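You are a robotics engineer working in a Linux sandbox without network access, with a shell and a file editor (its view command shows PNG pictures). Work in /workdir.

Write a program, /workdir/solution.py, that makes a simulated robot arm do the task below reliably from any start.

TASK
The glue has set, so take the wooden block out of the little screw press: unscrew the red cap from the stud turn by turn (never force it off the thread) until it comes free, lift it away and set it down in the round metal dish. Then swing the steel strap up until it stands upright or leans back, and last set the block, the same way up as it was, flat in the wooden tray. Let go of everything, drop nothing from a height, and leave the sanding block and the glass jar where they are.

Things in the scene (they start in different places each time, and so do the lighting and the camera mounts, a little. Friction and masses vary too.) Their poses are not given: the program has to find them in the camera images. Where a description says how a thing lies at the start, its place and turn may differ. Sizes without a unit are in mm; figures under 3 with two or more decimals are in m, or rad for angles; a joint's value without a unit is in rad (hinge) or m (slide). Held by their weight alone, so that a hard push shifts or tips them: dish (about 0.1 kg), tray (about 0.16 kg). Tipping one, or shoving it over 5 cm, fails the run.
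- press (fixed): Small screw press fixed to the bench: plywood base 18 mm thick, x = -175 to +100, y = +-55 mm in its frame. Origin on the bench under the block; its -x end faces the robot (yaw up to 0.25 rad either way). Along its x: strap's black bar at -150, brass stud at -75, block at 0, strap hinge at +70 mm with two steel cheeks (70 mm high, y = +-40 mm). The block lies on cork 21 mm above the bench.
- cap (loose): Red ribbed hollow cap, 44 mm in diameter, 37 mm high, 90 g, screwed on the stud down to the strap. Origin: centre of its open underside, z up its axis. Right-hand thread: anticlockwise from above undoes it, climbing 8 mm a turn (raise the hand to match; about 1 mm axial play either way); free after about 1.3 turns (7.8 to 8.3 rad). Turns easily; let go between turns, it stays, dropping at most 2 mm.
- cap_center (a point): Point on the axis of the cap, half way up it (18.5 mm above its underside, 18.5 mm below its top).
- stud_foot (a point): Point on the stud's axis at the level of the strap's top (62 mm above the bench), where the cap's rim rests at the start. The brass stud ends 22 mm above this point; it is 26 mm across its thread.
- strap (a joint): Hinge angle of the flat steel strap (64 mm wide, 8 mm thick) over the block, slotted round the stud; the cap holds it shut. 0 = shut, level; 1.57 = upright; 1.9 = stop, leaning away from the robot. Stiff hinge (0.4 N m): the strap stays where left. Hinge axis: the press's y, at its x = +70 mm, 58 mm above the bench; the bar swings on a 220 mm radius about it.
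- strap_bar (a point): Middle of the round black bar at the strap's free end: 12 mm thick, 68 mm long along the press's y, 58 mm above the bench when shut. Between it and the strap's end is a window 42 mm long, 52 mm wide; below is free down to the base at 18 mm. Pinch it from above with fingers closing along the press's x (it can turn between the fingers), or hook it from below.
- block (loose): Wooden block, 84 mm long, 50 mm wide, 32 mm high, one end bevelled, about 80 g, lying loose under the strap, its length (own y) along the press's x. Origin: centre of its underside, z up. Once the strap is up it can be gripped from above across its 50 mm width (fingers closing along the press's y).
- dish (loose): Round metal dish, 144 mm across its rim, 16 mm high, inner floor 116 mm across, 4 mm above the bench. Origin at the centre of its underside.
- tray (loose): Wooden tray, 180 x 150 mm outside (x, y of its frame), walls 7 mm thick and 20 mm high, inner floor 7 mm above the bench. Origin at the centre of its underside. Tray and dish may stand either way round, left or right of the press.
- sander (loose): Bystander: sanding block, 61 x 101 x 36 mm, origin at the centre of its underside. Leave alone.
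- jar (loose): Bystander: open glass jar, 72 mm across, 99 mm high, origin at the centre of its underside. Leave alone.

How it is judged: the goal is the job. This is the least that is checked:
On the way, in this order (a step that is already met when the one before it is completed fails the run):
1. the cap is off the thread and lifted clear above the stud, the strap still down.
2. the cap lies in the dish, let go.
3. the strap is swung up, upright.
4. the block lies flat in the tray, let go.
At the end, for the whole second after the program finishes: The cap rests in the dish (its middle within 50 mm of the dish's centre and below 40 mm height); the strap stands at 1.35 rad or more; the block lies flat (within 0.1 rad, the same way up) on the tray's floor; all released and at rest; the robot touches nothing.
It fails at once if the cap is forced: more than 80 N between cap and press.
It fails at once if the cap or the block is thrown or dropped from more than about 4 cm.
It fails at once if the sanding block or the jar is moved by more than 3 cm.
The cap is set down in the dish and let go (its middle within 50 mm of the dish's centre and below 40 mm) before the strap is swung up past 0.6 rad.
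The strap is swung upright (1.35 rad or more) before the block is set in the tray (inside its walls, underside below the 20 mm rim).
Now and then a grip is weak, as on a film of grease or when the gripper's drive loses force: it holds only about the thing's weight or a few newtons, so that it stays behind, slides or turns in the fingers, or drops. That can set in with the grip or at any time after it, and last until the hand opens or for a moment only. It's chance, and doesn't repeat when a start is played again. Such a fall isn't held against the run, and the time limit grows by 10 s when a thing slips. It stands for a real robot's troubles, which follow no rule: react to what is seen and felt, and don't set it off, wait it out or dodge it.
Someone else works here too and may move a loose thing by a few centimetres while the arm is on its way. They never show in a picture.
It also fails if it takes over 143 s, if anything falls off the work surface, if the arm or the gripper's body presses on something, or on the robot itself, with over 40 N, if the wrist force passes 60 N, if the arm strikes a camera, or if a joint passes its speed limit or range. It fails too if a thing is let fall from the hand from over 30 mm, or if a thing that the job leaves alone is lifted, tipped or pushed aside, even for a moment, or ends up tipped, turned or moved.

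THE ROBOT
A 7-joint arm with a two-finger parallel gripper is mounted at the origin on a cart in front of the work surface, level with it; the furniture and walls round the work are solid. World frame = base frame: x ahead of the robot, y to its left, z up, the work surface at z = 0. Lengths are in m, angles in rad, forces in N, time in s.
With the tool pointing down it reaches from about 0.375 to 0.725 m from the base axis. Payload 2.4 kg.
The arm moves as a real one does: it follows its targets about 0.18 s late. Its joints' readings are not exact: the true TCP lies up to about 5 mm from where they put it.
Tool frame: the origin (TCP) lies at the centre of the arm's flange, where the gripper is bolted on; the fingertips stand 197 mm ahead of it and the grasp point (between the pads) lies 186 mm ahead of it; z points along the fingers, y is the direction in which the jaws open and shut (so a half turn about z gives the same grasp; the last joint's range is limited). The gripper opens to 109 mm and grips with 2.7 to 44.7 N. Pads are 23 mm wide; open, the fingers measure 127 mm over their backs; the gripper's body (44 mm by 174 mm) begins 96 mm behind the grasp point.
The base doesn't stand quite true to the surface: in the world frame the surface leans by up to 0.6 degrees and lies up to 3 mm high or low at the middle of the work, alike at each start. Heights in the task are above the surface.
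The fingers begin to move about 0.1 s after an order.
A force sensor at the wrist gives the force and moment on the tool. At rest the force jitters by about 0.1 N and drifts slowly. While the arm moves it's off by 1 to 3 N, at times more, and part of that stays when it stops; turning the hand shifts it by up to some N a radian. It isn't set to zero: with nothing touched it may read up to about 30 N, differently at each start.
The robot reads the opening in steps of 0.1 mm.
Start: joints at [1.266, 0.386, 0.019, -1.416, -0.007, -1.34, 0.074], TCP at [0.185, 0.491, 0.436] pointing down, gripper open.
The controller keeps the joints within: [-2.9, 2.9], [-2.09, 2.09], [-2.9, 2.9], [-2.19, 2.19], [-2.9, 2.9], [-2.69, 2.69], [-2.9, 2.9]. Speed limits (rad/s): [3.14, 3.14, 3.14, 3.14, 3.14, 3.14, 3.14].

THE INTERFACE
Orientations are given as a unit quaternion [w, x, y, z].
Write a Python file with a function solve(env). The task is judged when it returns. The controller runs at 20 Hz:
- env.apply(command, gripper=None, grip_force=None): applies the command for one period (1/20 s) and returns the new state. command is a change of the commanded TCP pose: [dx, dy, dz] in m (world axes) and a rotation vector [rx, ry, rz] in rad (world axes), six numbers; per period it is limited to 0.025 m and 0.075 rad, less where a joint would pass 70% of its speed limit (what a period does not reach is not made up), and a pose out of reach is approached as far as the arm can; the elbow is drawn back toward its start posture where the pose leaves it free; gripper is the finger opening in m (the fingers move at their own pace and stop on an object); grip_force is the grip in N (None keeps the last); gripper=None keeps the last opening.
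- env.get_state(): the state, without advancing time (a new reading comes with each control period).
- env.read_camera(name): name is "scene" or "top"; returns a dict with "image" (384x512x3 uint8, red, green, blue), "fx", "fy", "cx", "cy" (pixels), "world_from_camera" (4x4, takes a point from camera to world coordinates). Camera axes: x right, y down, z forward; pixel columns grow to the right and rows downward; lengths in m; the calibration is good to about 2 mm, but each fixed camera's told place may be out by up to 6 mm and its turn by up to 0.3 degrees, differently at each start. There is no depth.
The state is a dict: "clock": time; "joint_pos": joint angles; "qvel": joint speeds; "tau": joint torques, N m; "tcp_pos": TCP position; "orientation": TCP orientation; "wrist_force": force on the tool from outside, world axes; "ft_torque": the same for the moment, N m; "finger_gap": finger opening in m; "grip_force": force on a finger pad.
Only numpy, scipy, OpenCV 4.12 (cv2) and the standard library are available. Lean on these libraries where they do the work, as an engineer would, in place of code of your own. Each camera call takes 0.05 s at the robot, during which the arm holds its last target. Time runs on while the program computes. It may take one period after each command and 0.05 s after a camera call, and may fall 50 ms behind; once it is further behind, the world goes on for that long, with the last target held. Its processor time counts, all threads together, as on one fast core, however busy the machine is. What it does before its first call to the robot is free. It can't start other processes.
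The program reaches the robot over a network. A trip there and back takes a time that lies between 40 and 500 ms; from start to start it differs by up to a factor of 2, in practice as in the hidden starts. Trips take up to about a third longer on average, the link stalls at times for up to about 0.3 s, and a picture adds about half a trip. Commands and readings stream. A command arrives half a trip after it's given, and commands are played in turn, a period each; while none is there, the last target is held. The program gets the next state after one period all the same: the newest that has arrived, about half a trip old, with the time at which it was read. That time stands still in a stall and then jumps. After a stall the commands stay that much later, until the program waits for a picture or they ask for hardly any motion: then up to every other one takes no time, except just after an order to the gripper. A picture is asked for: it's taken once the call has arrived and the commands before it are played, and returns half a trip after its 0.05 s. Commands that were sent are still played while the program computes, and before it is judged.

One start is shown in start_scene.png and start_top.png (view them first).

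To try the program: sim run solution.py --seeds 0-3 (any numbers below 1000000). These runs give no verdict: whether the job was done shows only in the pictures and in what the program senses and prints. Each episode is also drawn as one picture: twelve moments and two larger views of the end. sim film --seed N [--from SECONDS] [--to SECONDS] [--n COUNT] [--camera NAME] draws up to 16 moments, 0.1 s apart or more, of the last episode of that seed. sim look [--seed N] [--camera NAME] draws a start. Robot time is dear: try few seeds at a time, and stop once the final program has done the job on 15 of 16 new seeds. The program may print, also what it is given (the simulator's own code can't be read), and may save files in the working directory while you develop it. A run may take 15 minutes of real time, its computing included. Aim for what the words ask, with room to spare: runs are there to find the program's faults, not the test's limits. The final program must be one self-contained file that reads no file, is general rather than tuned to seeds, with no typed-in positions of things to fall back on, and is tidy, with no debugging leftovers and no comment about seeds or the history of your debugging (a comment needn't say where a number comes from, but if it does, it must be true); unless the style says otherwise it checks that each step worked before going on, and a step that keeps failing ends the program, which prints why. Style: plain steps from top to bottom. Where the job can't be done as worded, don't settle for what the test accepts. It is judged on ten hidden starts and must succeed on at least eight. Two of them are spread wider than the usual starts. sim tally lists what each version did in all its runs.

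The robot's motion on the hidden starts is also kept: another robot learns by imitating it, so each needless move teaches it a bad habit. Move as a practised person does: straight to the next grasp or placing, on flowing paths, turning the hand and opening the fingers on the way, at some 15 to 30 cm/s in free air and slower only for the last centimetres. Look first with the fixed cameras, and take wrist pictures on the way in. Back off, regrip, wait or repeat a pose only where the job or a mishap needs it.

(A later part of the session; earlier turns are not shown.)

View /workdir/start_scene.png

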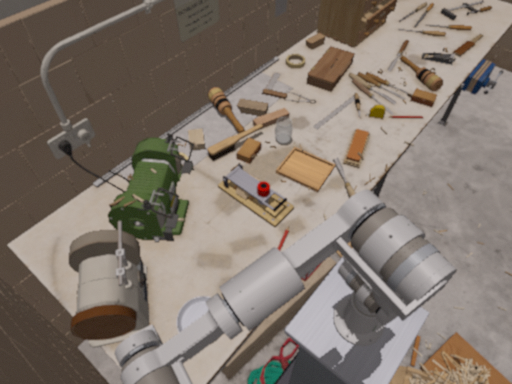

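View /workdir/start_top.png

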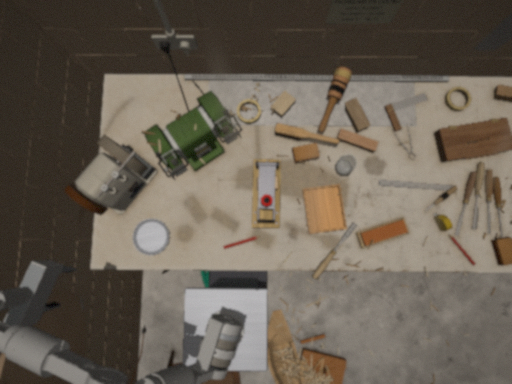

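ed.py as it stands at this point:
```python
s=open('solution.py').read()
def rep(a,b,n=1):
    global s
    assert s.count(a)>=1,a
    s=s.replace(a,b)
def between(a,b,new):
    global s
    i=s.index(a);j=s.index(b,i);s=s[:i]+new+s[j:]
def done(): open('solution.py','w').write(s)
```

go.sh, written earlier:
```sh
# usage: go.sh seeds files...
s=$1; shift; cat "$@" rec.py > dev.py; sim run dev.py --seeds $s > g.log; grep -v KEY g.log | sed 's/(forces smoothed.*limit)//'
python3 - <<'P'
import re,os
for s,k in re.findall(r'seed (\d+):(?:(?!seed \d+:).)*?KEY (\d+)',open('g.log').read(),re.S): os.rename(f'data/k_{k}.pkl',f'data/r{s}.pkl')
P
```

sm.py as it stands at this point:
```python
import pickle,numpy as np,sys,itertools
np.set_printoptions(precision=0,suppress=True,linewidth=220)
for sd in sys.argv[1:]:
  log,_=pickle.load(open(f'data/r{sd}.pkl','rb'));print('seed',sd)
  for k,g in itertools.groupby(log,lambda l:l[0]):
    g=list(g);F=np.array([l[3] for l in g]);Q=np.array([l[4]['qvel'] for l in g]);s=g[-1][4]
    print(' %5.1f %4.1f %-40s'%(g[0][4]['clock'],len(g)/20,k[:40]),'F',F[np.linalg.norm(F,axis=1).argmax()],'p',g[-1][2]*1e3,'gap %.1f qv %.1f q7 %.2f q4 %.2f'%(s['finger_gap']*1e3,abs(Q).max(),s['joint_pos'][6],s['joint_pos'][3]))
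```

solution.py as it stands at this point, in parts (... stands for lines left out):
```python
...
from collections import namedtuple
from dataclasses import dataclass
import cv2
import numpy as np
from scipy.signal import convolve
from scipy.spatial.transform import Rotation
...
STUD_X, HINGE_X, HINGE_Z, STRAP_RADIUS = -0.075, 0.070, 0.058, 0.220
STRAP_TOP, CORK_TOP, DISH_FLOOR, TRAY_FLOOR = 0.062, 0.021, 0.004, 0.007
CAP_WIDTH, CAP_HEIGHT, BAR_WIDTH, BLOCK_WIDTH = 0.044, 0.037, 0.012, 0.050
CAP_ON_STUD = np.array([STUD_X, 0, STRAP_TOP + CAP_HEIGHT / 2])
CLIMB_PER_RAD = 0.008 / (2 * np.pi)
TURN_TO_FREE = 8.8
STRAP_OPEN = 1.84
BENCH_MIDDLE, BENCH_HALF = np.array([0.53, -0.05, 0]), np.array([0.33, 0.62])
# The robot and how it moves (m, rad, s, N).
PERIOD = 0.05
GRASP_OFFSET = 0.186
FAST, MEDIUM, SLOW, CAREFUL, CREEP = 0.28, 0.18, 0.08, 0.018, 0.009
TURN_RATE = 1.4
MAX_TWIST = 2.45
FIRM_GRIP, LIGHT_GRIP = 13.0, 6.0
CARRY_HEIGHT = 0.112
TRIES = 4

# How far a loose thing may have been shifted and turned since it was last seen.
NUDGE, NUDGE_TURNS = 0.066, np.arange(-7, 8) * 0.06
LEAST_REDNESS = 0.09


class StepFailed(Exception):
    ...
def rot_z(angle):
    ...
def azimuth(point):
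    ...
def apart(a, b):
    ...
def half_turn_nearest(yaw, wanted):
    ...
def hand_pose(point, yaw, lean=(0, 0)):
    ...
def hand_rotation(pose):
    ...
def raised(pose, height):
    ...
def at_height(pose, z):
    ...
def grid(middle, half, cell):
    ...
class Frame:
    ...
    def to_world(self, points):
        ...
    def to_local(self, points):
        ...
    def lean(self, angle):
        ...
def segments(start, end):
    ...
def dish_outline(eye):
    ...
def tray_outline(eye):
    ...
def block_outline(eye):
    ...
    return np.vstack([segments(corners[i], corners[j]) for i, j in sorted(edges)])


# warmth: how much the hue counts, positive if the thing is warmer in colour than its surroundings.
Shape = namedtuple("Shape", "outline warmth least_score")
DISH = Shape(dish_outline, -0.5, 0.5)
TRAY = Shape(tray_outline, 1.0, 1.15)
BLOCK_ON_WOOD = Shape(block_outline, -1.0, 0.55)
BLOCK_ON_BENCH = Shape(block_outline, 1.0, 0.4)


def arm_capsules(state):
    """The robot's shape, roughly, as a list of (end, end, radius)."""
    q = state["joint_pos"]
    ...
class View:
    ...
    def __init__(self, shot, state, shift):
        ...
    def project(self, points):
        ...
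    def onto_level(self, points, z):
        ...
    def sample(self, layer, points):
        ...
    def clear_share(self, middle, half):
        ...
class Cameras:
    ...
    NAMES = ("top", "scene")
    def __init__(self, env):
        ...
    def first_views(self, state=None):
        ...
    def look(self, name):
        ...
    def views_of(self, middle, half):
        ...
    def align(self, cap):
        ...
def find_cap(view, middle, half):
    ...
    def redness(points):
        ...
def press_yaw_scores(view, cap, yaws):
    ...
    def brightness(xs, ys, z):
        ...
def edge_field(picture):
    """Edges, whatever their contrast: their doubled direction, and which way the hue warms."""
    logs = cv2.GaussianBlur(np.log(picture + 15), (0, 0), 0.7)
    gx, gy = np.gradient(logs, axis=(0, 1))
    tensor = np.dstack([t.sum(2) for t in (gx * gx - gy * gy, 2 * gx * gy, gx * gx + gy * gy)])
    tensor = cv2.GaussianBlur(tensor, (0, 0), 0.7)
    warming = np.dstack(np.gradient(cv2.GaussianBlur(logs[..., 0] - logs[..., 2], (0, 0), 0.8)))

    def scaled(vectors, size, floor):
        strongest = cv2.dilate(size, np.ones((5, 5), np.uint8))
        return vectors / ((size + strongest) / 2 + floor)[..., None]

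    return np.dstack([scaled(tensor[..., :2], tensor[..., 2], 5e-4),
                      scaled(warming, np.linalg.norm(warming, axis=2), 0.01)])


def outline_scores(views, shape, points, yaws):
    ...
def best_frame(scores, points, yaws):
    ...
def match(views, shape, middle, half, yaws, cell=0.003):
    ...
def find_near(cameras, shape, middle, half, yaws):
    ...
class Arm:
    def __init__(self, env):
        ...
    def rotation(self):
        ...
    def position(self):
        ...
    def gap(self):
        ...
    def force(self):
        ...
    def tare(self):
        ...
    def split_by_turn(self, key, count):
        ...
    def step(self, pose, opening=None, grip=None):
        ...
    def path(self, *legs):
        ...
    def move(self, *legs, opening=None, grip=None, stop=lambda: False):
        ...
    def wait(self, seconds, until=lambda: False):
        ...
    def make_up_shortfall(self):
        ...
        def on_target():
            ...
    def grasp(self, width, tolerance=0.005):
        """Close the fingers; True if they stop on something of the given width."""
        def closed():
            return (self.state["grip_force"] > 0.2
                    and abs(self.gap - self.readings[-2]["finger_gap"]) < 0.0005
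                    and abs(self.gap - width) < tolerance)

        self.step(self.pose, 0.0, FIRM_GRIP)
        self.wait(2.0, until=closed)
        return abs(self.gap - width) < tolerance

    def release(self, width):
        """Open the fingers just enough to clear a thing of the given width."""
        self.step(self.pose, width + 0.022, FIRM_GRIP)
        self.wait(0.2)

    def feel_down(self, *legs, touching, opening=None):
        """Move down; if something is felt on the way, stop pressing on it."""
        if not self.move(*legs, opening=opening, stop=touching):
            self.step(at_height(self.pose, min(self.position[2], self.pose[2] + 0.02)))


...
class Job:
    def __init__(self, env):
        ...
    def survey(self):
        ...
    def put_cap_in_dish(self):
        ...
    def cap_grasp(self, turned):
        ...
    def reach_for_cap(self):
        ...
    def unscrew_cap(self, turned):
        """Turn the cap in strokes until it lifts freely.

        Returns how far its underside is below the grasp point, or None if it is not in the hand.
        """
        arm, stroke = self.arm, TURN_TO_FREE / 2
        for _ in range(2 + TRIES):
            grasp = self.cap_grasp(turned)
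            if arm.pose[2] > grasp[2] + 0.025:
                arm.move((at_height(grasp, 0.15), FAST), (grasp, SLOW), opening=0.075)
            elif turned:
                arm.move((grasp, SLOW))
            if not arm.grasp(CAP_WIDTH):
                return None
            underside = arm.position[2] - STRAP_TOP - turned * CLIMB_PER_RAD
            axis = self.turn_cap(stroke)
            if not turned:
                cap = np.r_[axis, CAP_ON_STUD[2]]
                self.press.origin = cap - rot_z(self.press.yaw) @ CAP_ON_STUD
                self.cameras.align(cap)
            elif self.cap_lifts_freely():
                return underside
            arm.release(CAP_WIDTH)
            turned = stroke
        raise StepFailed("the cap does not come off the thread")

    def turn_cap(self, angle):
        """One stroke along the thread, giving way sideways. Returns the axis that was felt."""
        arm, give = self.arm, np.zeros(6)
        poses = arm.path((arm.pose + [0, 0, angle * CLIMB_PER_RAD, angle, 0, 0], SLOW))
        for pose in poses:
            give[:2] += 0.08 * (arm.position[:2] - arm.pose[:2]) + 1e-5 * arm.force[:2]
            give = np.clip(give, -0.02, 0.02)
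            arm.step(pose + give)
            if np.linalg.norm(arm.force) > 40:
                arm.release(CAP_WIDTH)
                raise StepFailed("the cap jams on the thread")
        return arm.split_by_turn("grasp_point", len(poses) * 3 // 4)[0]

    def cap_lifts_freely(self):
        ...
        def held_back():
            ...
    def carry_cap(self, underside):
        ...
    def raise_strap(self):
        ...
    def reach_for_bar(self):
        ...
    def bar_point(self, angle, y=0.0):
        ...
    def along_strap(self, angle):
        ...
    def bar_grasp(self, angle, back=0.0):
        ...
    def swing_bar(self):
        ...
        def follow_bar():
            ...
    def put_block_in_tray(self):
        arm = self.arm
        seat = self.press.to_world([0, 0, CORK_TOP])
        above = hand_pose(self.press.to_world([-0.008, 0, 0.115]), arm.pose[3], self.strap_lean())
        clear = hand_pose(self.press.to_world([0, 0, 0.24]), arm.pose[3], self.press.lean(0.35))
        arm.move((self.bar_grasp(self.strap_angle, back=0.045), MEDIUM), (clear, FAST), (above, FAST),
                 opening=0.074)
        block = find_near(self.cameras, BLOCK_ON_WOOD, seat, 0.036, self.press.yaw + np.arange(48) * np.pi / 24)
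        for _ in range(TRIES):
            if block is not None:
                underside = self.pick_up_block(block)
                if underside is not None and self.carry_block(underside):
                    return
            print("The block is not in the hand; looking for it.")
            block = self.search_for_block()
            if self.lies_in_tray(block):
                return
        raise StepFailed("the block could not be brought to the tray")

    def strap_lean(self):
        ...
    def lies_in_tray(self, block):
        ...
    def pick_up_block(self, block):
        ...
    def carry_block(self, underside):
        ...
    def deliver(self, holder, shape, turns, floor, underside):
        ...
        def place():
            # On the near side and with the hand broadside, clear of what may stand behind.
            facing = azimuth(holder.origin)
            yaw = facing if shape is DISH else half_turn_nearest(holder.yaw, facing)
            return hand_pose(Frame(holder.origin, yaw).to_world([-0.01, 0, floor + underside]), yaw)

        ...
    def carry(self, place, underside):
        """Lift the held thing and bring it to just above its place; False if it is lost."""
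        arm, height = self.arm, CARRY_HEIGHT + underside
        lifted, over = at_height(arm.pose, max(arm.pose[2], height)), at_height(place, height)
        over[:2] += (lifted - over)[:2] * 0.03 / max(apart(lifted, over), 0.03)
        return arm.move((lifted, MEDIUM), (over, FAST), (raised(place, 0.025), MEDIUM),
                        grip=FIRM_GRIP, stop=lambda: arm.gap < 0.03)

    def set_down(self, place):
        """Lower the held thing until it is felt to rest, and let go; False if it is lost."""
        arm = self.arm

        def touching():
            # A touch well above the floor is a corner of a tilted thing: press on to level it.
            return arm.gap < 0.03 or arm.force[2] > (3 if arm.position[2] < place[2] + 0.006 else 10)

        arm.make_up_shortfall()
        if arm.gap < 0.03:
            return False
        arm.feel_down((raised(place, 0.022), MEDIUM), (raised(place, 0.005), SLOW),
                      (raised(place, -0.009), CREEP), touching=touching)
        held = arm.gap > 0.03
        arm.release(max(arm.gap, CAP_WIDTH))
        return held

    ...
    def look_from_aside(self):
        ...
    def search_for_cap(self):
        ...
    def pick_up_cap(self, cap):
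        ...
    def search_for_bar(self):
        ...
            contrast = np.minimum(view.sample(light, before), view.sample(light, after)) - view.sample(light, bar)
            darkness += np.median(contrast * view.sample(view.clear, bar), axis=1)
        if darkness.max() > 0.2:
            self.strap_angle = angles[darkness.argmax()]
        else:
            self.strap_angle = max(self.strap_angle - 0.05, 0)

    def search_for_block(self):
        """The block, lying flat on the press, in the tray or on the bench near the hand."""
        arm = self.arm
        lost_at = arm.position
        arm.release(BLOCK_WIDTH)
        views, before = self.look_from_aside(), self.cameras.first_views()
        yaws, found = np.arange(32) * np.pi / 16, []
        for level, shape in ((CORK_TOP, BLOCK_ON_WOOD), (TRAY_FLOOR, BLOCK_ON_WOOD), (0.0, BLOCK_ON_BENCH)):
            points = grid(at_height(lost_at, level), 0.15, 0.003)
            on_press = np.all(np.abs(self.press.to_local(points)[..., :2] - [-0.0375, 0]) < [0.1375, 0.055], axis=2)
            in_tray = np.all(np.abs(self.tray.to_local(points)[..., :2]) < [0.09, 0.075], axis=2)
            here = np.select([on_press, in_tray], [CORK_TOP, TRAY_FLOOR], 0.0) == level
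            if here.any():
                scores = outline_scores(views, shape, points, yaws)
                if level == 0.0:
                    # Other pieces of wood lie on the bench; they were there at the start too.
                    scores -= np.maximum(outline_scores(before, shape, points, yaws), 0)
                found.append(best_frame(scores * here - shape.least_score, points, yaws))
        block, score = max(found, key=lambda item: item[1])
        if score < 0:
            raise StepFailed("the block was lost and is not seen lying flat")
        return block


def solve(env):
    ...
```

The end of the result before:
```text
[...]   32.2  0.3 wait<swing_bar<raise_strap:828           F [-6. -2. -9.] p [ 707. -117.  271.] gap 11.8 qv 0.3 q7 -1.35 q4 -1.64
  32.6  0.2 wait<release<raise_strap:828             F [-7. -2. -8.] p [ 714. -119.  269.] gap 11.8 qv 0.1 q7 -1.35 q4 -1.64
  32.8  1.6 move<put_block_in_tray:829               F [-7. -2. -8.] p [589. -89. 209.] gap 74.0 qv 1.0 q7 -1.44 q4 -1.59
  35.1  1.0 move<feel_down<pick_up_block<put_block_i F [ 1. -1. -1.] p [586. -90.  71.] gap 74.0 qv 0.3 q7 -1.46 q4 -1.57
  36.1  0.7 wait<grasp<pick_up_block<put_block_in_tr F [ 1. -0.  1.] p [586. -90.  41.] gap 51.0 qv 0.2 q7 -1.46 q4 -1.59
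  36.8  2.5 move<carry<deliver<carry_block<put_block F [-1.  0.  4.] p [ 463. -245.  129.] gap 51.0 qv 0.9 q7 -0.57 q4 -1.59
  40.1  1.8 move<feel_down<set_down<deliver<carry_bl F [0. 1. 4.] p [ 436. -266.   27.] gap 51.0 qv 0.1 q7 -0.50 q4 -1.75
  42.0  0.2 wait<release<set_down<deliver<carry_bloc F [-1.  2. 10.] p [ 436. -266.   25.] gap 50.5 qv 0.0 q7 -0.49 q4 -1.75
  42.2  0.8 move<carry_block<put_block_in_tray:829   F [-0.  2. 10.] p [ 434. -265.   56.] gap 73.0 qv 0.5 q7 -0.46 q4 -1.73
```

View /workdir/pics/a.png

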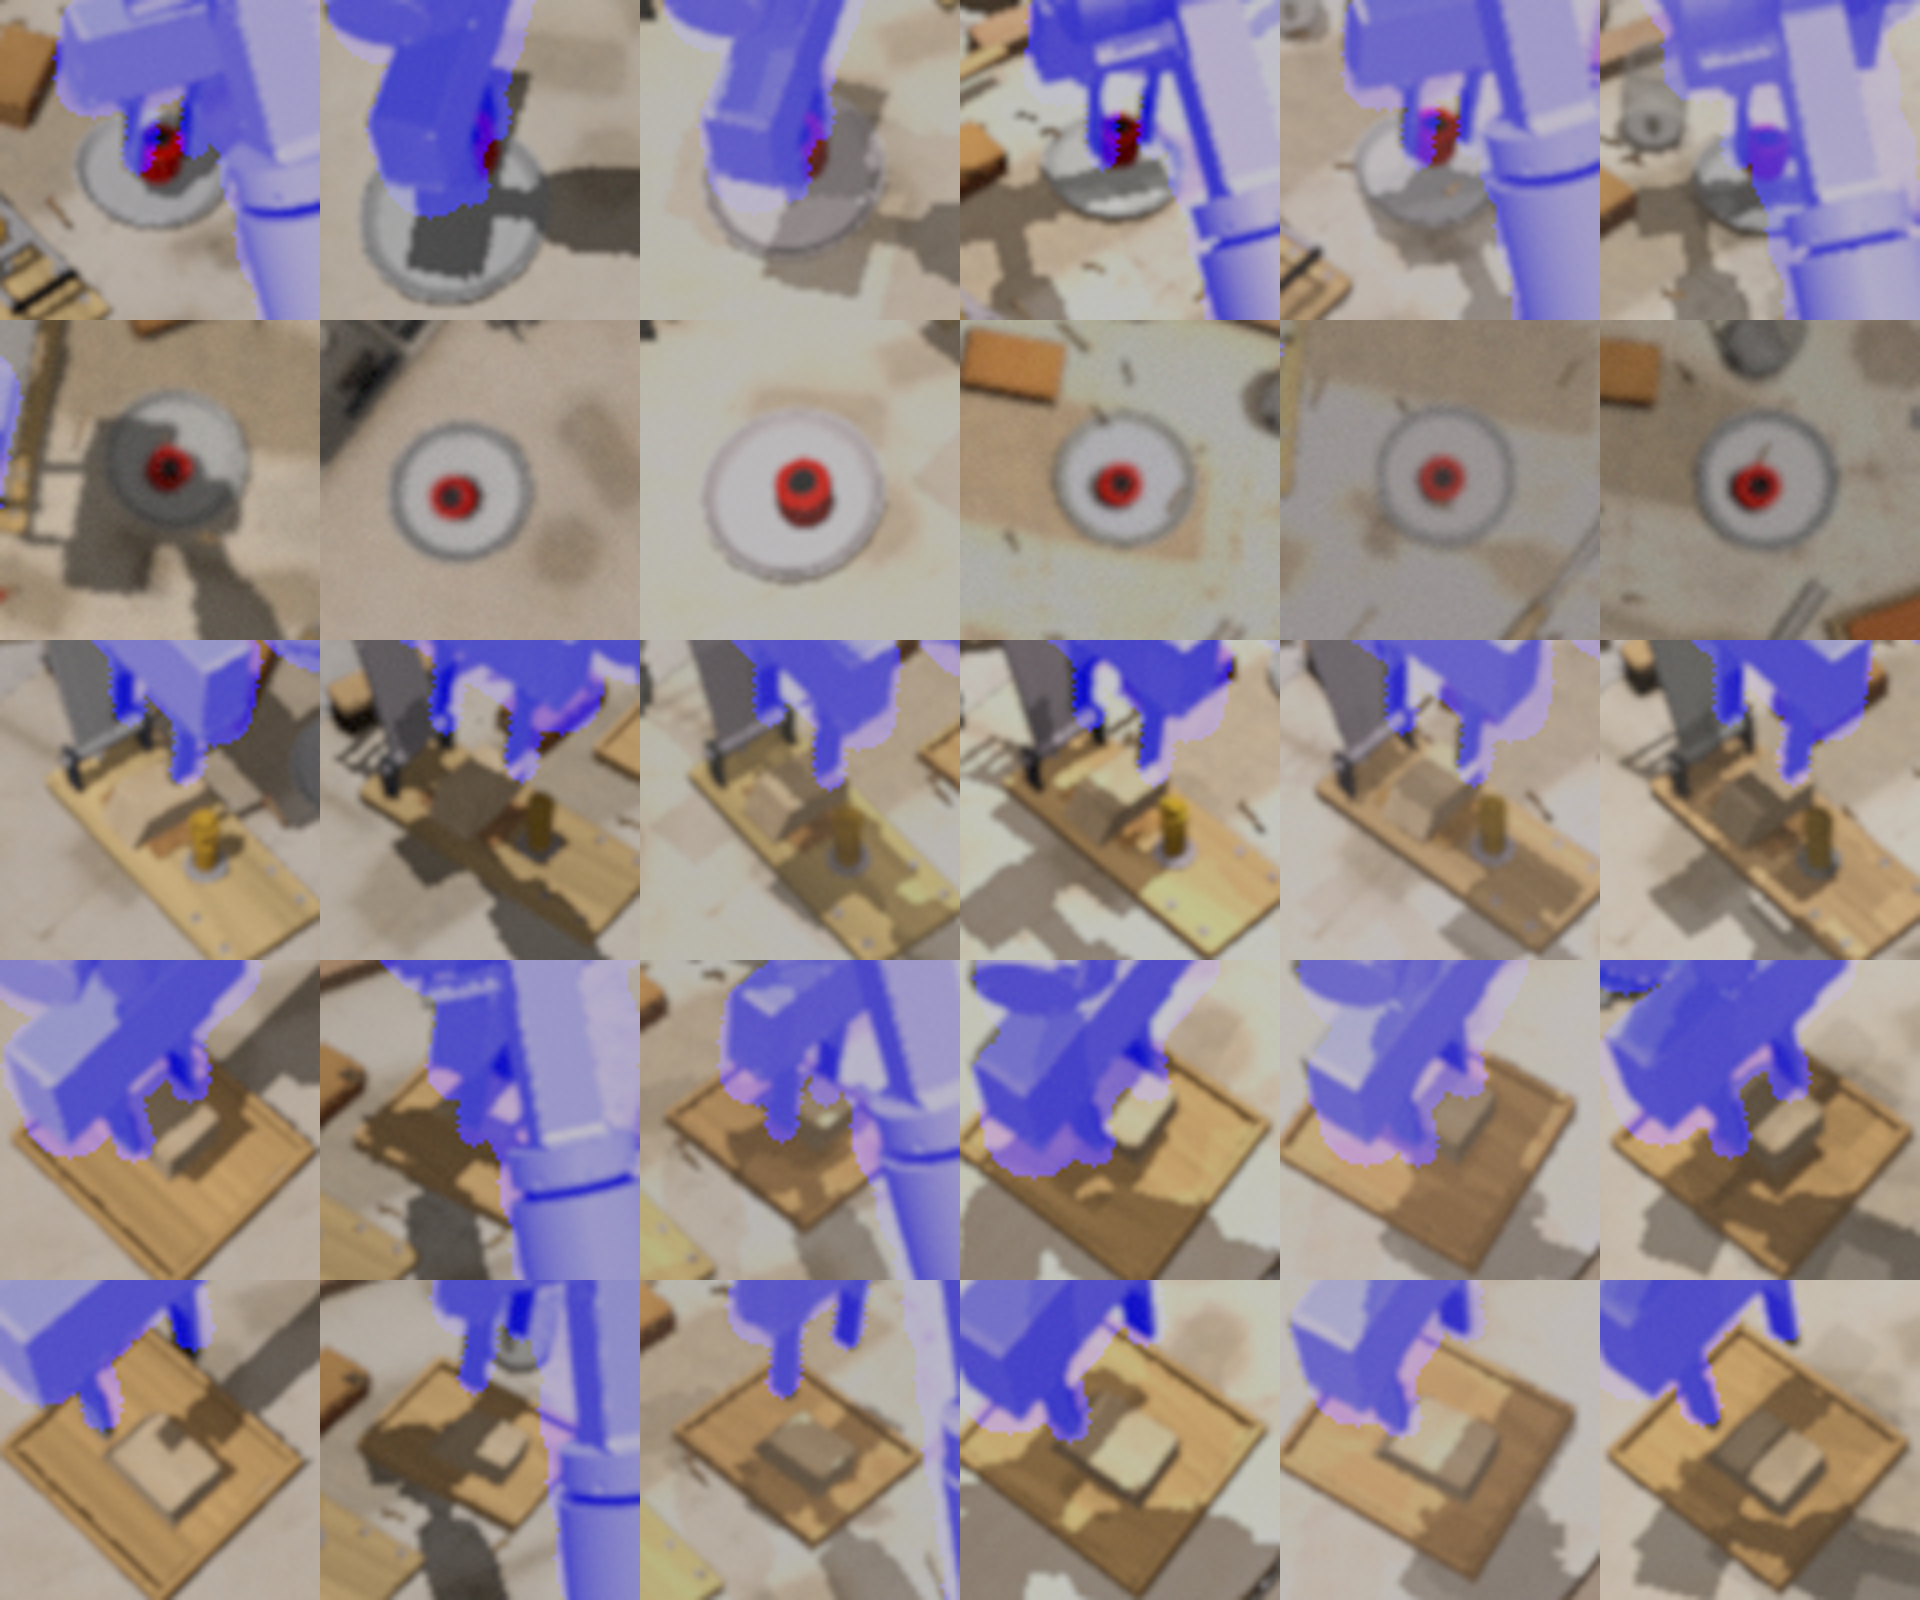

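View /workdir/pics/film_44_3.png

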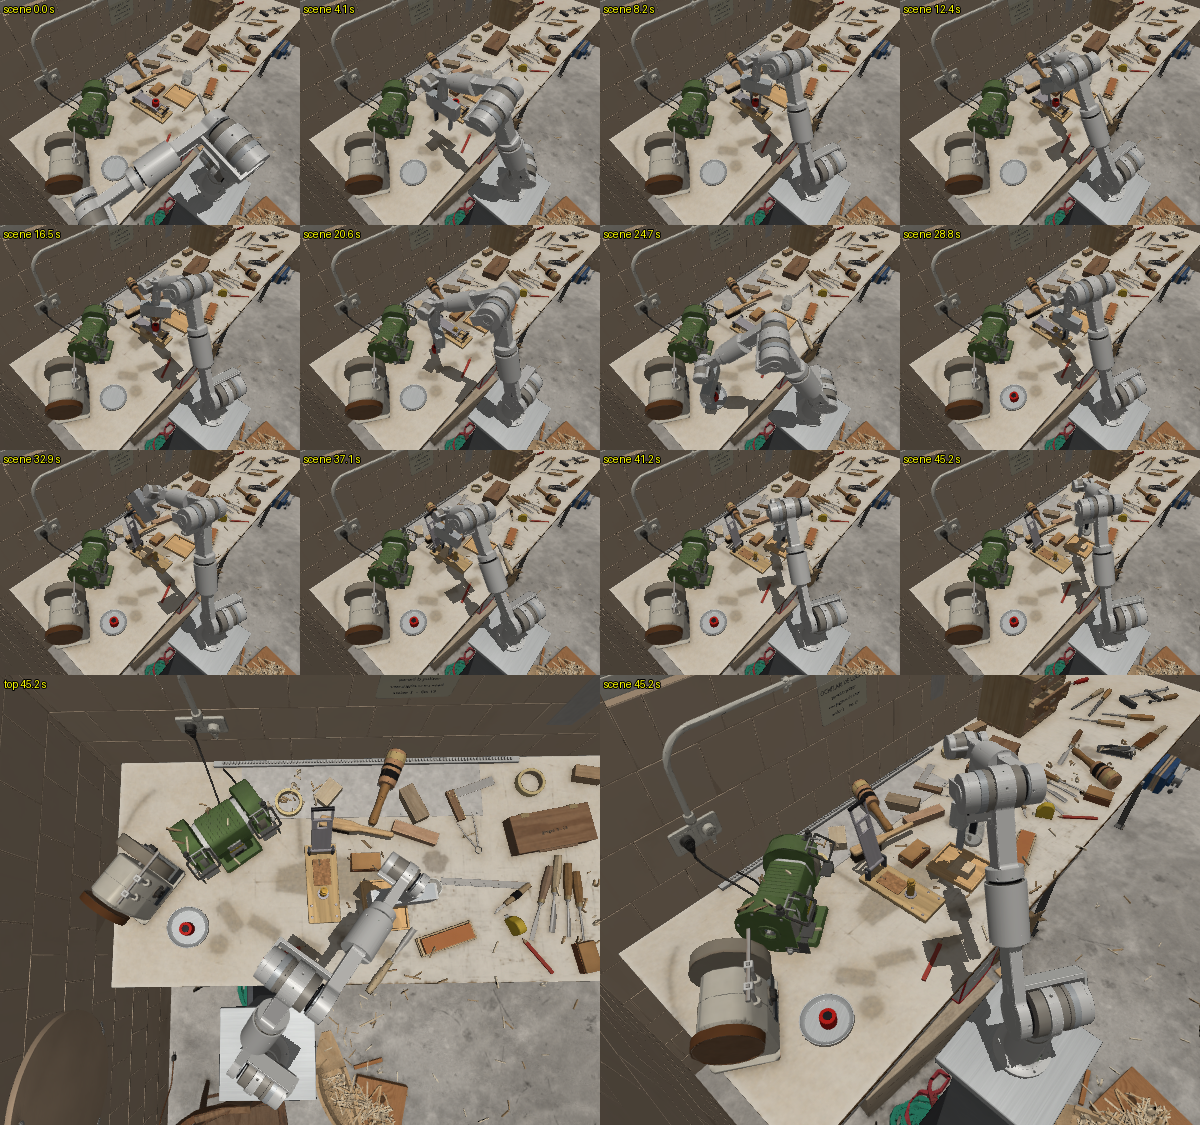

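```bash
cd /workdir; cat > t9.py <<'E'
import pickle,numpy as np
np.set_printoptions(precision=2,suppress=True,linewidth=200)
src=open('solution.py').read()
for off,w in((15,1),(4,1),(4,1.6),(4,2.5)):
    G={'__name__':'solution'};import solution;exec(src.replace('picture + 15',f'picture + {off}'),G);globals().update({k:v for k,v in G.items() if k[0]!='_'});R=[]
    sh=Shape(block_outline,-w,0)
    for sd in(2,3,4,5,6,7):
        _,SH=pickle.load(open(f'data/r{sd}.pkl','rb'));V=[View(c,s,0) for n,c,s in SH]
        v=V[1];c=find_cap(v,np.array([.52,-.15,.0805]),.1);ys=np.arange(-.4,.4,.004);y=ys[press_yaw_scores(v,c,ys).argmax()];f=Frame(c-rot_z(y)@CAP_ON_STUD,y)
        m=f.to_world([0,0,.021]);p=grid(m,.036,.003);dy=np.arange(48)*np.pi/24
        s=outline_scores([V[4]],sh,p,y+dy);ok=(np.linalg.norm(p-m,axis=2)<.013)[None]&(abs(np.sin(dy))<.3)[:,None,None]
        R.append((s[ok].max(),s[~ok].max(),outline_scores([V[6]],sh,p,y+dy).max()))
    R=np.array(R).T;print(off,w,R[0],R[0]/R[1],R[2])
E
python3 t9.py
```

```text
15 1 [0.82 0.62 0.8  0.86 0.84 0.68] [1.4  1.32 1.89 1.32 1.38 1.15] [0.33 0.38 0.3  0.49 0.39 0.58]
4 1 [0.85 0.63 0.83 0.87 0.86 0.7 ] [1.38 1.35 1.91 1.3  1.4  1.24] [0.33 0.38 0.31 0.52 0.39 0.57]
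4 1.6 [1.15 0.85 1.11 1.19 1.13 0.94] [1.44 1.28 1.74 1.34 1.45 1.36] [0.47 0.52 0.37 0.64 0.51 0.74]
4 2.5 [1.61 1.17 1.54 1.66 1.54 1.3 ] [1.45 1.19 1.54 1.31 1.43 1.35] [0.69 0.77 0.51 0.84 0.69 0.99]
```

```bash
cd /workdir; python3 - <<'E'
from ed import *
rep("picture + 15","picture + 4");rep("Shape(block_outline, -1.0, 0.55)","Shape(block_outline, -1.6, 0.68)")
between("            facing = azimuth(holder.origin)","            return hand_pose(Frame(holder","            yaw = half_turn_nearest(holder.yaw, azimuth(holder.origin))\n")
between("        def closed():","    def release",'''        def closed():
            return (self.state["grip_force"] > FIRM_GRIP / 2
                    and abs(self.gap - self.readings[-2]["finger_gap"]) < 0.0005
                    and abs(self.gap - width) < tolerance)

        self.step(self.pose, 0.0, FIRM_GRIP)
        self.wait(2.0, until=closed)
        return closed()

''')
rep("True if they stop on something","True if they grip something")
between("            axis = self.turn_cap","            arm.release(CAP_WIDTH)\n            turned",'''            cap = np.r_[self.turn_cap(stroke), CAP_ON_STUD[2]]
            self.press.origin = cap - rot_z(self.press.yaw) @ CAP_ON_STUD
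            self.cameras.align(cap)
            if turned and self.cap_lifts_freely():
                return underside
''')
between("        return arm.move((lifted, MEDIUM)","    def set_down",'''        for pose in arm.path((lifted, MEDIUM), (over, FAST), (raised(place, 0.025), MEDIUM)):
            # The light grip used on the thread is kept until the stud is cleared.
            arm.step(pose, grip=FIRM_GRIP if pose[2] > height - 0.005 else None)
            if arm.gap < EMPTY_GAP:
                return False
        return True

''')
rep("arm.gap < 0.03","arm.gap < EMPTY_GAP");rep("arm.gap > 0.03","arm.gap > EMPTY_GAP")
rep("CARRY_HEIGHT = 0.112","CARRY_HEIGHT = 0.112\nEMPTY_GAP = 0.03")
rep("CREEP), touching=touching)","CREEP), grip=LIGHT_GRIP, touching=touching)")
rep("touching, opening=None):","touching, opening=None, grip=None):");rep("opening=opening, stop=touching","opening=opening, grip=grip, stop=touching")
rep("block = self.search_for_block()","block = self.search_for_block(block)")
rep('''search_for_block(self):
        """The block, lying flat on the press, in the tray or on the bench near the hand."""''','''search_for_block(self, last):
        """The block, lying flat where it was last seen or else near where the hand lost it."""''')
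rep('''        arm.release(BLOCK_WIDTH)
''','''        arm.release(max(arm.gap, BLOCK_WIDTH))
        arm.move((at_height(arm.pose, max(arm.pose[2], 0.13)), MEDIUM))
        if last is not None:
            block = find_near(self.cameras, BLOCK_ON_WOOD, last.origin, 0.009, last.yaw + NUDGE_TURNS / 2)
            if block is not None:
                return block
''')
rep("width + 0.022","min(width + 0.022, 0.109)")
done()
E
cat > inj.py <<'E'

_n={}
def _inject(tag,pose,g,f):
    for k,(key,start,length,op) in enumerate(_PLAN):
        if key in tag:
            _n[k]=_n.get(k,0)+1
            if start<=_n[k]<start+length: return op,f
            if _n[k]==start+length: print('INJ',key); return 0.0,f
    return g,f
_sb=Job.search_for_bar
def _x(s): a=s.strap_angle;_sb(s);print('angle',a,s.strap_angle)
Job.search_for_bar=_x
_sc=Job.search_for_cap
def _y(s): r=_sc(s);print('cap',r);return r
Job.search_for_cap=_y
_bf=best_frame
def best_frame(s,p,y):
    r=_bf(s,p,y)
    if p.shape[0]==101:print('cand',r)
    return r
E
echo "_PLAN=[('turn_cap',1,69,.05),('swing_bar',25,14,.07),('carry<deliver<carry_block',1,12,.06)]" > pa.py
echo "_PLAN=[('carry<deliver<carry_cap',22,6,.06),('swing_bar',1,14,.035),('carry<deliver<carry_block',26,6,.065)]" > pb.py
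bash go.sh 8 solution.py dbg.py inj.py pa.py; bash go.sh 9-10 solution.py dbg.py inj.py pb.py
```

```text
seed 8: ran (49.57 s, 0.53 s of it while the program computed)
  peaks : {'wrist_N': 13.97, 'joint_speed': 0.64}; upsets: ['dish was moved 16 mm at 20.8 s']
  printed:
    dish_ ['T'] [ 0.56  -0.413] off [  30. -363.] yaw 0.00 score 0.82
    tray_ ['T'] [0.46 0.08] off [-70. 130.] yaw 0.00 score 1.58
    INJ turn_cap
    dish_ ['S'] [ 0.569 -0.389] off [ 9. 24.] yaw 0.00 score 0.55
    INJ swing_bar
    block ['S'] [ 0.554 -0.215] off [-3.  0.] yaw 0.06 score 0.88
    INJ carry<deliver<carry_block
    The block is not in the hand; looking for it.
    block ['T'] [ 0.557 -0.215] off [3. 0.] yaw 0.12 score 1.67
    tray_ ['S'] [0.457 0.092] off [-3. 12.] yaw 0.06 score 1.54
    block ['S'] [0.453 0.094] off [6. 3.] yaw -1.51 score 1.21
    Done: the cap is in the dish, the strap is up and the block is in the tray.
seed 8 drawn, picture: /workdir/pics/film_45_8.png
1 run
seed 9: ran (79.12 s, 1.95 s of it while the program computed)
  peaks : {'wrist_N': 13.72, 'joint_speed': 0.46}; upsets: ['dish was moved 22 mm at 21.1 s']
  printed:
    dish_ ['T'] [0.407 0.238] off [-123.  288.] yaw 0.00 score 1.09
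    tray_ ['T'] [ 0.485 -0.4  ] off [ -45. -350.] yaw -0.10 score 1.72
    INJ carry<deliver<carry_cap
    The cap is not in the hand; looking for it.
    dish_ ['T', 'S'] [0.38  0.226] off [-27. -12.] yaw 0.00 score 1.04
    tray_ ['T', 'S'] [ 0.476 -0.4  ] off [-9.  0.] yaw -0.10 score 1.53
    cap [ 0.51359806 -0.0339701   0.0185    ]
    dish_ ['S'] [0.38  0.226] off [0. 0.] yaw 0.00 score 0.75
    INJ swing_bar
    The bar is not in the hand; looking for it.
    angle 0.36263108321128384 0.0
    block ['S'] [ 0.625 -0.145] off [-3.  0.] yaw 0.15 score 0.95
    INJ carry<deliver<carry_block
    The block is not in the hand; looking for it.
    block ['T'] [ 0.631 -0.154] off [ 6. -9.] yaw 0.15 score -0.24
    block ['T', 'S'] [ 0.634 -0.154] off [ 9. -9.] yaw 0.33 score -0.21
    dish_ ['T', 'S'] [0.38  0.226] off [0. 0.] yaw 0.00 score 1.04
    tray_ ['T', 'S'] [ 0.473 -0.4  ] off [-3.  0.] yaw -0.10 score 1.51
    cand (Frame(origin=array([ 0.6382782 , -0.19753008,  0.021     ]), yaw=np.float64(1.7671458676442586)), np.float64(-0.026082923516704493))
    cand (Frame(origin=array([ 0.5092782 , -0.41653008,  0.007     ]), yaw=np.float64(4.71238898038469)), np.float64(-0.12106903320962392))
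    cand (Frame(origin=array([ 0.5602782 , -0.26953008,  0.        ]), yaw=np.float64(5.301437602932776)), np.float64(0.17384865578558006))
    tray_ ['S'] [ 0.473 -0.391] off [0. 9.] yaw -0.10 score 1.68
    block ['S'] [ 0.466 -0.39 ] off [3. 0.] yaw -1.67 score 1.62
    Done: the cap is in the dish, the strap is up and the block is in the tray.
seed 10: ran (73.6 s, 1.63 s of it while the program computed)
  peaks : {'wrist_N': 14.1, 'joint_speed': 0.46}
  printed:
    dish_ ['T'] [ 0.446 -0.302] off [ -84. -252.] yaw 0.00 score 0.90
    tray_ ['T'] [0.38 0.28] off [-150.  330.] yaw -0.10 score 1.71
    INJ carry<deliver<carry_cap
    The cap is not in the hand; looking for it.
    dish_ ['T', 'S'] [ 0.425 -0.338] off [-21. -36.] yaw 0.00 score 0.86
    tray_ ['T', 'S'] [0.374 0.28 ] off [-6.  0.] yaw -0.16 score 1.52
    cap [ 0.49046991 -0.21157646  0.0215    ]
    dish_ ['S'] [ 0.422 -0.335] off [-3.  3.] yaw 0.00 score 0.69
    INJ swing_bar
    The bar is not in the hand; looking for it.
    angle 0.3924338327431497 0.0
    block ['S'] [ 0.603 -0.145] off [0. 6.] yaw -0.17 score 1.00
    INJ carry<deliver<carry_block
    The block is not in the hand; looking for it.
    block ['T'] [ 0.606 -0.148] off [ 3. -3.] yaw 0.04 score -0.10
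    dish_ ['T', 'S'] [ 0.425 -0.338] off [ 3. -3.] yaw 0.00 score 0.86
    tray_ ['T', 'S'] [0.374 0.28 ] off [0. 0.] yaw -0.16 score 1.52
    cand (Frame(origin=array([0.44897036, 0.19409412, 0.007     ]), yaw=np.float64(2.1598449493429825)), np.float64(-0.3782188730901144))
    cand (Frame(origin=array([0.49997036, 0.02609412, 0.        ]), yaw=np.float64(5.890486225480862)), np.float64(0.28777896359830724))
    tray_ ['S'] [0.371 0.283] off [-3.  3.] yaw -0.16 score 1.68
    block ['S'] [0.355 0.288] off [-6.  3.] yaw 1.41 score 1.62
    Done: the cap is in the dish, the strap is up and the block is in the tray.
seed 9 drawn, picture: /workdir/pics/film_47_9.png
seed 10 drawn, picture: /workdir/pics/film_47_10.png
2 run
```

```bash
cd /workdir; python3 sm.py 10 8| awk '$2>0.15' | cut -c1-130 | head -60; sim film --seed 10 --from 19.4 --to 20.9 --n 4 --camera scene; cp $(ls -t pics/part*|head -1) pics/a.png
```

View /workdir/pics/a.png

```text
seed 10
   1.1  4.0 move<reach_for_cap<put_cap_in_dish:834   F [ 6. -2.  2.] p [ 532. -135.  104.] gap 85.0 qv 0.9 q7 2.24 q4 -1.48
   5.1  0.8 wait<grasp<unscrew_cap<put_cap_in_dish:8 F [ 1.  1. -0.] p [ 532. -135.   83.] gap 43.9 qv 0.2 q7 2.30 q4 -1.53
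   5.9  3.5 turn_cap<unscrew_cap<put_cap_in_dish:834 F [-3.  2. -1.] p [ 528. -139.   89.] gap 43.9 qv 1.3 q7 -1.26 q4 -1.72
   9.5  0.2 wait<release<unscrew_cap<put_cap_in_dish F [ 1. -0. -2.] p [ 528. -139.   89.] gap 43.9 qv 1.2 q7 -1.52 q4 -1.72
   9.7  3.5 move<unscrew_cap<put_cap_in_dish:834     F [ 3.  0. -0.] p [ 531. -134.   91.] gap 66.0 qv 1.3 q7 1.88 q4 -1.51
  13.3  0.6 wait<grasp<unscrew_cap<put_cap_in_dish:8 F [2. 1. 0.] p [ 531. -135.   90.] gap 43.9 qv 1.1 q7 2.24 q4 -1.51
  13.9  3.5 turn_cap<unscrew_cap<put_cap_in_dish:834 F [ 5.  3. -1.] p [ 526. -142.   95.] gap 43.5 qv 1.4 q7 -1.26 q4 -1.71
  17.4  0.8 move<cap_lifts_freely<unscrew_cap<put_ca F [ 7.  0. -3.] p [ 528. -142.   98.] gap 43.8 qv 1.3 q7 -1.65 q4 -1.69
  18.2  2.0 carry<deliver<carry_cap<put_cap_in_dish: F [ 6. -1. -2.] p [ 457. -269.  132.] gap 27.1 qv 1.0 q7 -0.62 q4 -1.59
  20.3  0.2 wait<release<search_for_cap<_y<put_cap_i F [ 2.  2. -0.] p [ 447. -287.   99.] gap 0.6 qv 0.4 q7 -0.58 q4 -1.63
  20.5  0.8 move<search_for_cap<_y<put_cap_in_dish:8 F [-1.  2.  0.] p [ 439. -298.   99.] gap 66.0 qv 0.4 q7 -0.58 q4 -1.63
  21.8  1.9 move<look_from_aside<search_for_cap<_y<p F [2. 1. 1.] p [ 177. -408.  212.] gap 66.0 qv 0.5 q7 -0.59 q4 -1.68
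  24.7  2.0 move<pick_up_cap<put_cap_in_dish:834     F [0. 2. 1.] p [ 438. -245.  161.] gap 85.0 qv 1.3 q7 1.08 q4 -1.62
  26.7  3.1 move<feel_down<pick_up_cap<put_cap_in_di F [0. 1. 1.] p [ 490. -212.   28.] gap 85.0 qv 1.0 q7 1.36 q4 -1.69
  29.9  0.8 wait<grasp<pick_up_cap<put_cap_in_dish:8 F [-0.  0.  2.] p [ 490. -212.   24.] gap 43.9 qv 0.0 q7 1.37 q4 -1.70
  30.7  3.0 carry<deliver<carry_cap<put_cap_in_dish: F [-0.  1.  6.] p [ 426. -323.  108.] gap 43.9 qv 1.3 q7 -0.45 q4 -1.68
  34.2  1.6 move<feel_down<set_down<deliver<carry_ca F [0. 1. 5.] p [ 412. -335.   29.] gap 43.8 qv 0.1 q7 -0.54 q4 -1.74
  35.9  0.2 wait<release<set_down<deliver<carry_cap< F [-2.  3. 14.] p [ 412. -336.   28.] gap 43.8 qv 0.0 q7 -0.54 q4 -1.74
  36.1  1.8 move<reach_for_bar<carry_cap<put_cap_in_ F [-2.  3. 13.] p [ 447. -179.  120.] gap 66.0 qv 0.9 q7 -1.23 q4 -1.83
  38.3  1.1 move<raise_strap:835                     F [-1.  1.  1.] p [ 457. -124.   66.] gap 42.0 qv 0.3 q7 -1.46 q4 -1.91
  39.4  0.7 wait<grasp<raise_strap:835               F [-1.  0. -2.] p [ 455. -125.   46.] gap 11.8 qv 0.2 q7 -1.48 q4 -1.92
  40.1  1.4 swing_bar<raise_strap:835                F [-0. -0. -3.] p [ 483. -130.  144.] gap 4.1 qv 0.3 q7 -1.57 q4 -1.89
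  41.5  0.2 wait<release<raise_strap:835             F [-0. -1. -1.] p [ 502. -133.  177.] gap 0.5 qv 0.2 q7 -1.58 q4 -1.85
  41.7  0.7 move<search_for_bar<_x<raise_strap:835   F [ 2. -1. -0.] p [ 517. -136.  214.] gap 34.0 qv 0.3 q7 -1.59 q4 -1.80
  43.3  0.9 move<reach_for_bar<raise_strap:835       F [-2.  1.  0.] p [ 478. -129.  172.] gap 34.0 qv 0.4 q7 -1.60 q4 -1.79
  44.2  0.3 wait<make_up_shortfall<raise_strap:835   F [-1. -2. -0.] p [ 458. -126.  120.] gap 34.0 qv 0.4 q7 -1.59 q4 -1.80
  44.6  1.1 move<raise_strap:835                     F [ 0. -1.  1.] p [ 456. -125.   66.] gap 42.0 qv 0.3 q7 -1.60 q4 -1.86
  45.7  0.7 wait<grasp<raise_strap:835               F [-1. -0.  2.] p [ 455. -125.   46.] gap 11.8 qv 0.2 q7 -1.61 q4 -1.88
  46.3  3.4 swing_bar<raise_strap:835                F [-12.   3.   8.] p [ 713. -172.  274.] gap 11.8 qv 0.3 q7 -1.64 q4 -1.55
  49.7  0.2 wait<swing_bar<raise_strap:835           F [-3. -5. -5.] p [ 726. -175.  271.] gap 11.8 qv 0.2 q7 -1.64 q4 -1.55
  50.0  0.2 wait<release<raise_strap:835             F [-4. -5. -5.] p [ 731. -176.  270.] gap 11.8 qv 0.1 q7 -1.64 q4 -1.54
  50.2  1.6 move<put_block_in_tray:836               F [-4. -5. -5.] p [ 602. -149.  180.] gap 74.0 qv 1.0 q7 -1.60 q4 -1.49
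  52.3  1.0 move<feel_down<pick_up_block<put_block_i F [-1.  0. -1.] p [ 603. -149.   60.] gap 74.0 qv 0.3 q7 -1.58 q4 -1.48
  53.4  0.6 wait<grasp<pick_up_block<put_block_in_tr F [-1.  0. -1.] p [ 603. -148.   41.] gap 51.1 qv 0.2 q7 -1.58 q4 -1.50
  54.0  2.2 carry<deliver<carry_block<put_block_in_t F [-2.  0.  3.] p [464. 107. 134.] gap 24.9 qv 1.4 q7 -0.19 q4 -1.76
  56.3  0.2 wait<release<search_for_block<put_block_ F [-2. -0. -1.] p [431. 166. 134.] gap 0.5 qv 1.4 q7 0.16 q4 -1.78
  56.5  0.5 move<search_for_block<put_block_in_tray: F [-2. -1. -0.] p [404. 213. 133.] gap 40.6 qv 1.4 q7 0.46 q4 -1.79
  57.4  1.9 move<look_from_aside<search_for_block<pu F [-3. -0. -1.] p [429. -50. 213.] gap 72.0 qv 0.6 q7 0.45 q4 -1.70
  61.1  3.8 move<feel_down<pick_up_block<put_block_i F [-1. -3. -0.] p [498.  23.  23.] gap 80.0 qv 1.3 q7 1.93 q4 -1.78
  65.0  0.7 wait<grasp<pick_up_block<put_block_in_tr F [-0.  0. -1.] p [497.  22.  18.] gap 50.1 qv 0.1 q7 1.96 q4 -1.79
  65.6  2.8 carry<deliver<carry_block<put_block_in_t F [ 2. -2.  1.] p [373. 268.  93.] gap 50.1 qv 0.9 q7 0.99 q4 -1.92
  69.0  1.6 move<feel_down<set_down<deliver<carry_bl F [-0. -0.  4.] p [361. 282.  25.] gap 50.1 qv 0.1 q7 0.99 q4 -1.96
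  70.6  0.2 wait<release<set_down<deliver<carry_bloc F [-1. -2. 13.] p [362. 283.  24.] gap 50.1 qv 0.1 q7 0.98 q4 -1.96
  70.8  0.8 move<carry_block<put_block_in_tray:836   F [-2. -2. 12.] p [362. 284.  82.] gap 72.1 qv 0.7 q7 0.94 q4 -1.89
seed 8
   1.4  4.1 move<reach_for_cap<put_cap_in_dish:834   F [10. 11.  2.] p [ 485. -222.  124.] gap 85.0 qv 0.8 q7 2.20 q4 -1.50
   5.5  1.0 wait<grasp<unscrew_cap<put_cap_in_dish:8 F [-2.  5.  2.] p [ 483. -221.   83.] gap 43.4 qv 0.2 q7 2.28 q4 -1.58
   6.5  3.5 turn_cap<unscrew_cap<put_cap_in_dish:834 F [-1.  8.  5.] p [ 486. -220.   89.] gap 50.1 qv 1.3 q7 -0.91 q4 -1.75
  10.1  0.2 wait<release<unscrew_cap<put_cap_in_dish F [-4.  8.  4.] p [ 485. -221.   89.] gap 50.1 qv 1.3 q7 -1.24 q4 -1.75
  10.3  3.5 move<unscrew_cap<put_cap_in_dish:834     F [-5.  7.  9.] p [ 487. -218.   90.] gap 66.0 qv 1.3 q7 1.55 q4 -1.56
  13.9  0.8 wait<grasp<unscrew_cap<put_cap_in_dish:8 F [1. 1. 1.] p [ 486. -219.   89.] gap 43.8 qv 1.3 q7 2.23 q4 -1.55
  14.8  3.5 turn_cap<unscrew_cap<put_cap_in_dish:834 F [-5. 10.  5.] p [ 478. -222.   94.] gap 43.6 qv 1.6 q7 -0.93 q4 -1.75
  18.3  0.8 move<cap_lifts_freely<unscrew_cap<put_ca F [-3.  4.  5.] p [ 479. -224.   95.] gap 43.9 qv 1.4 q7 -1.62 q4 -1.76
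  19.1  0.3 wait<cap_lifts_freely<unscrew_cap<put_ca F [0. 0. 2.] p [ 478. -222.  100.] gap 43.9 qv 0.2 q7 -1.66 q4 -1.74
  19.4  2.1 carry<deliver<carry_cap<put_cap_in_dish: F [-1.  2. -1.] p [ 542. -377.  130.] gap 43.6 qv 1.1 q7 -0.65 q4 -1.14
  22.3  1.7 move<feel_down<set_down<deliver<carry_ca F [-0.  1.  4.] p [ 560. -390.   27.] gap 43.9 qv 0.1 q7 -0.54 q4 -1.17
  24.1  0.2 wait<release<set_down<deliver<carry_cap< F [-2.  1. 11.] p [ 560. -391.   26.] gap 43.9 qv 0.0 q7 -0.53 q4 -1.17
  24.3  1.9 move<reach_for_bar<carry_cap<put_cap_in_ F [-2.  2. 13.] p [ 445. -263.  120.] gap 66.0 qv 1.2 q7 -1.59 q4 -1.71
  26.8  1.1 move<raise_strap:835                     F [1. 0. 1.] p [ 408. -223.   71.] gap 42.0 qv 0.3 q7 -1.94 q4 -1.92
picture: /workdir/pics/part_1_10.png
```

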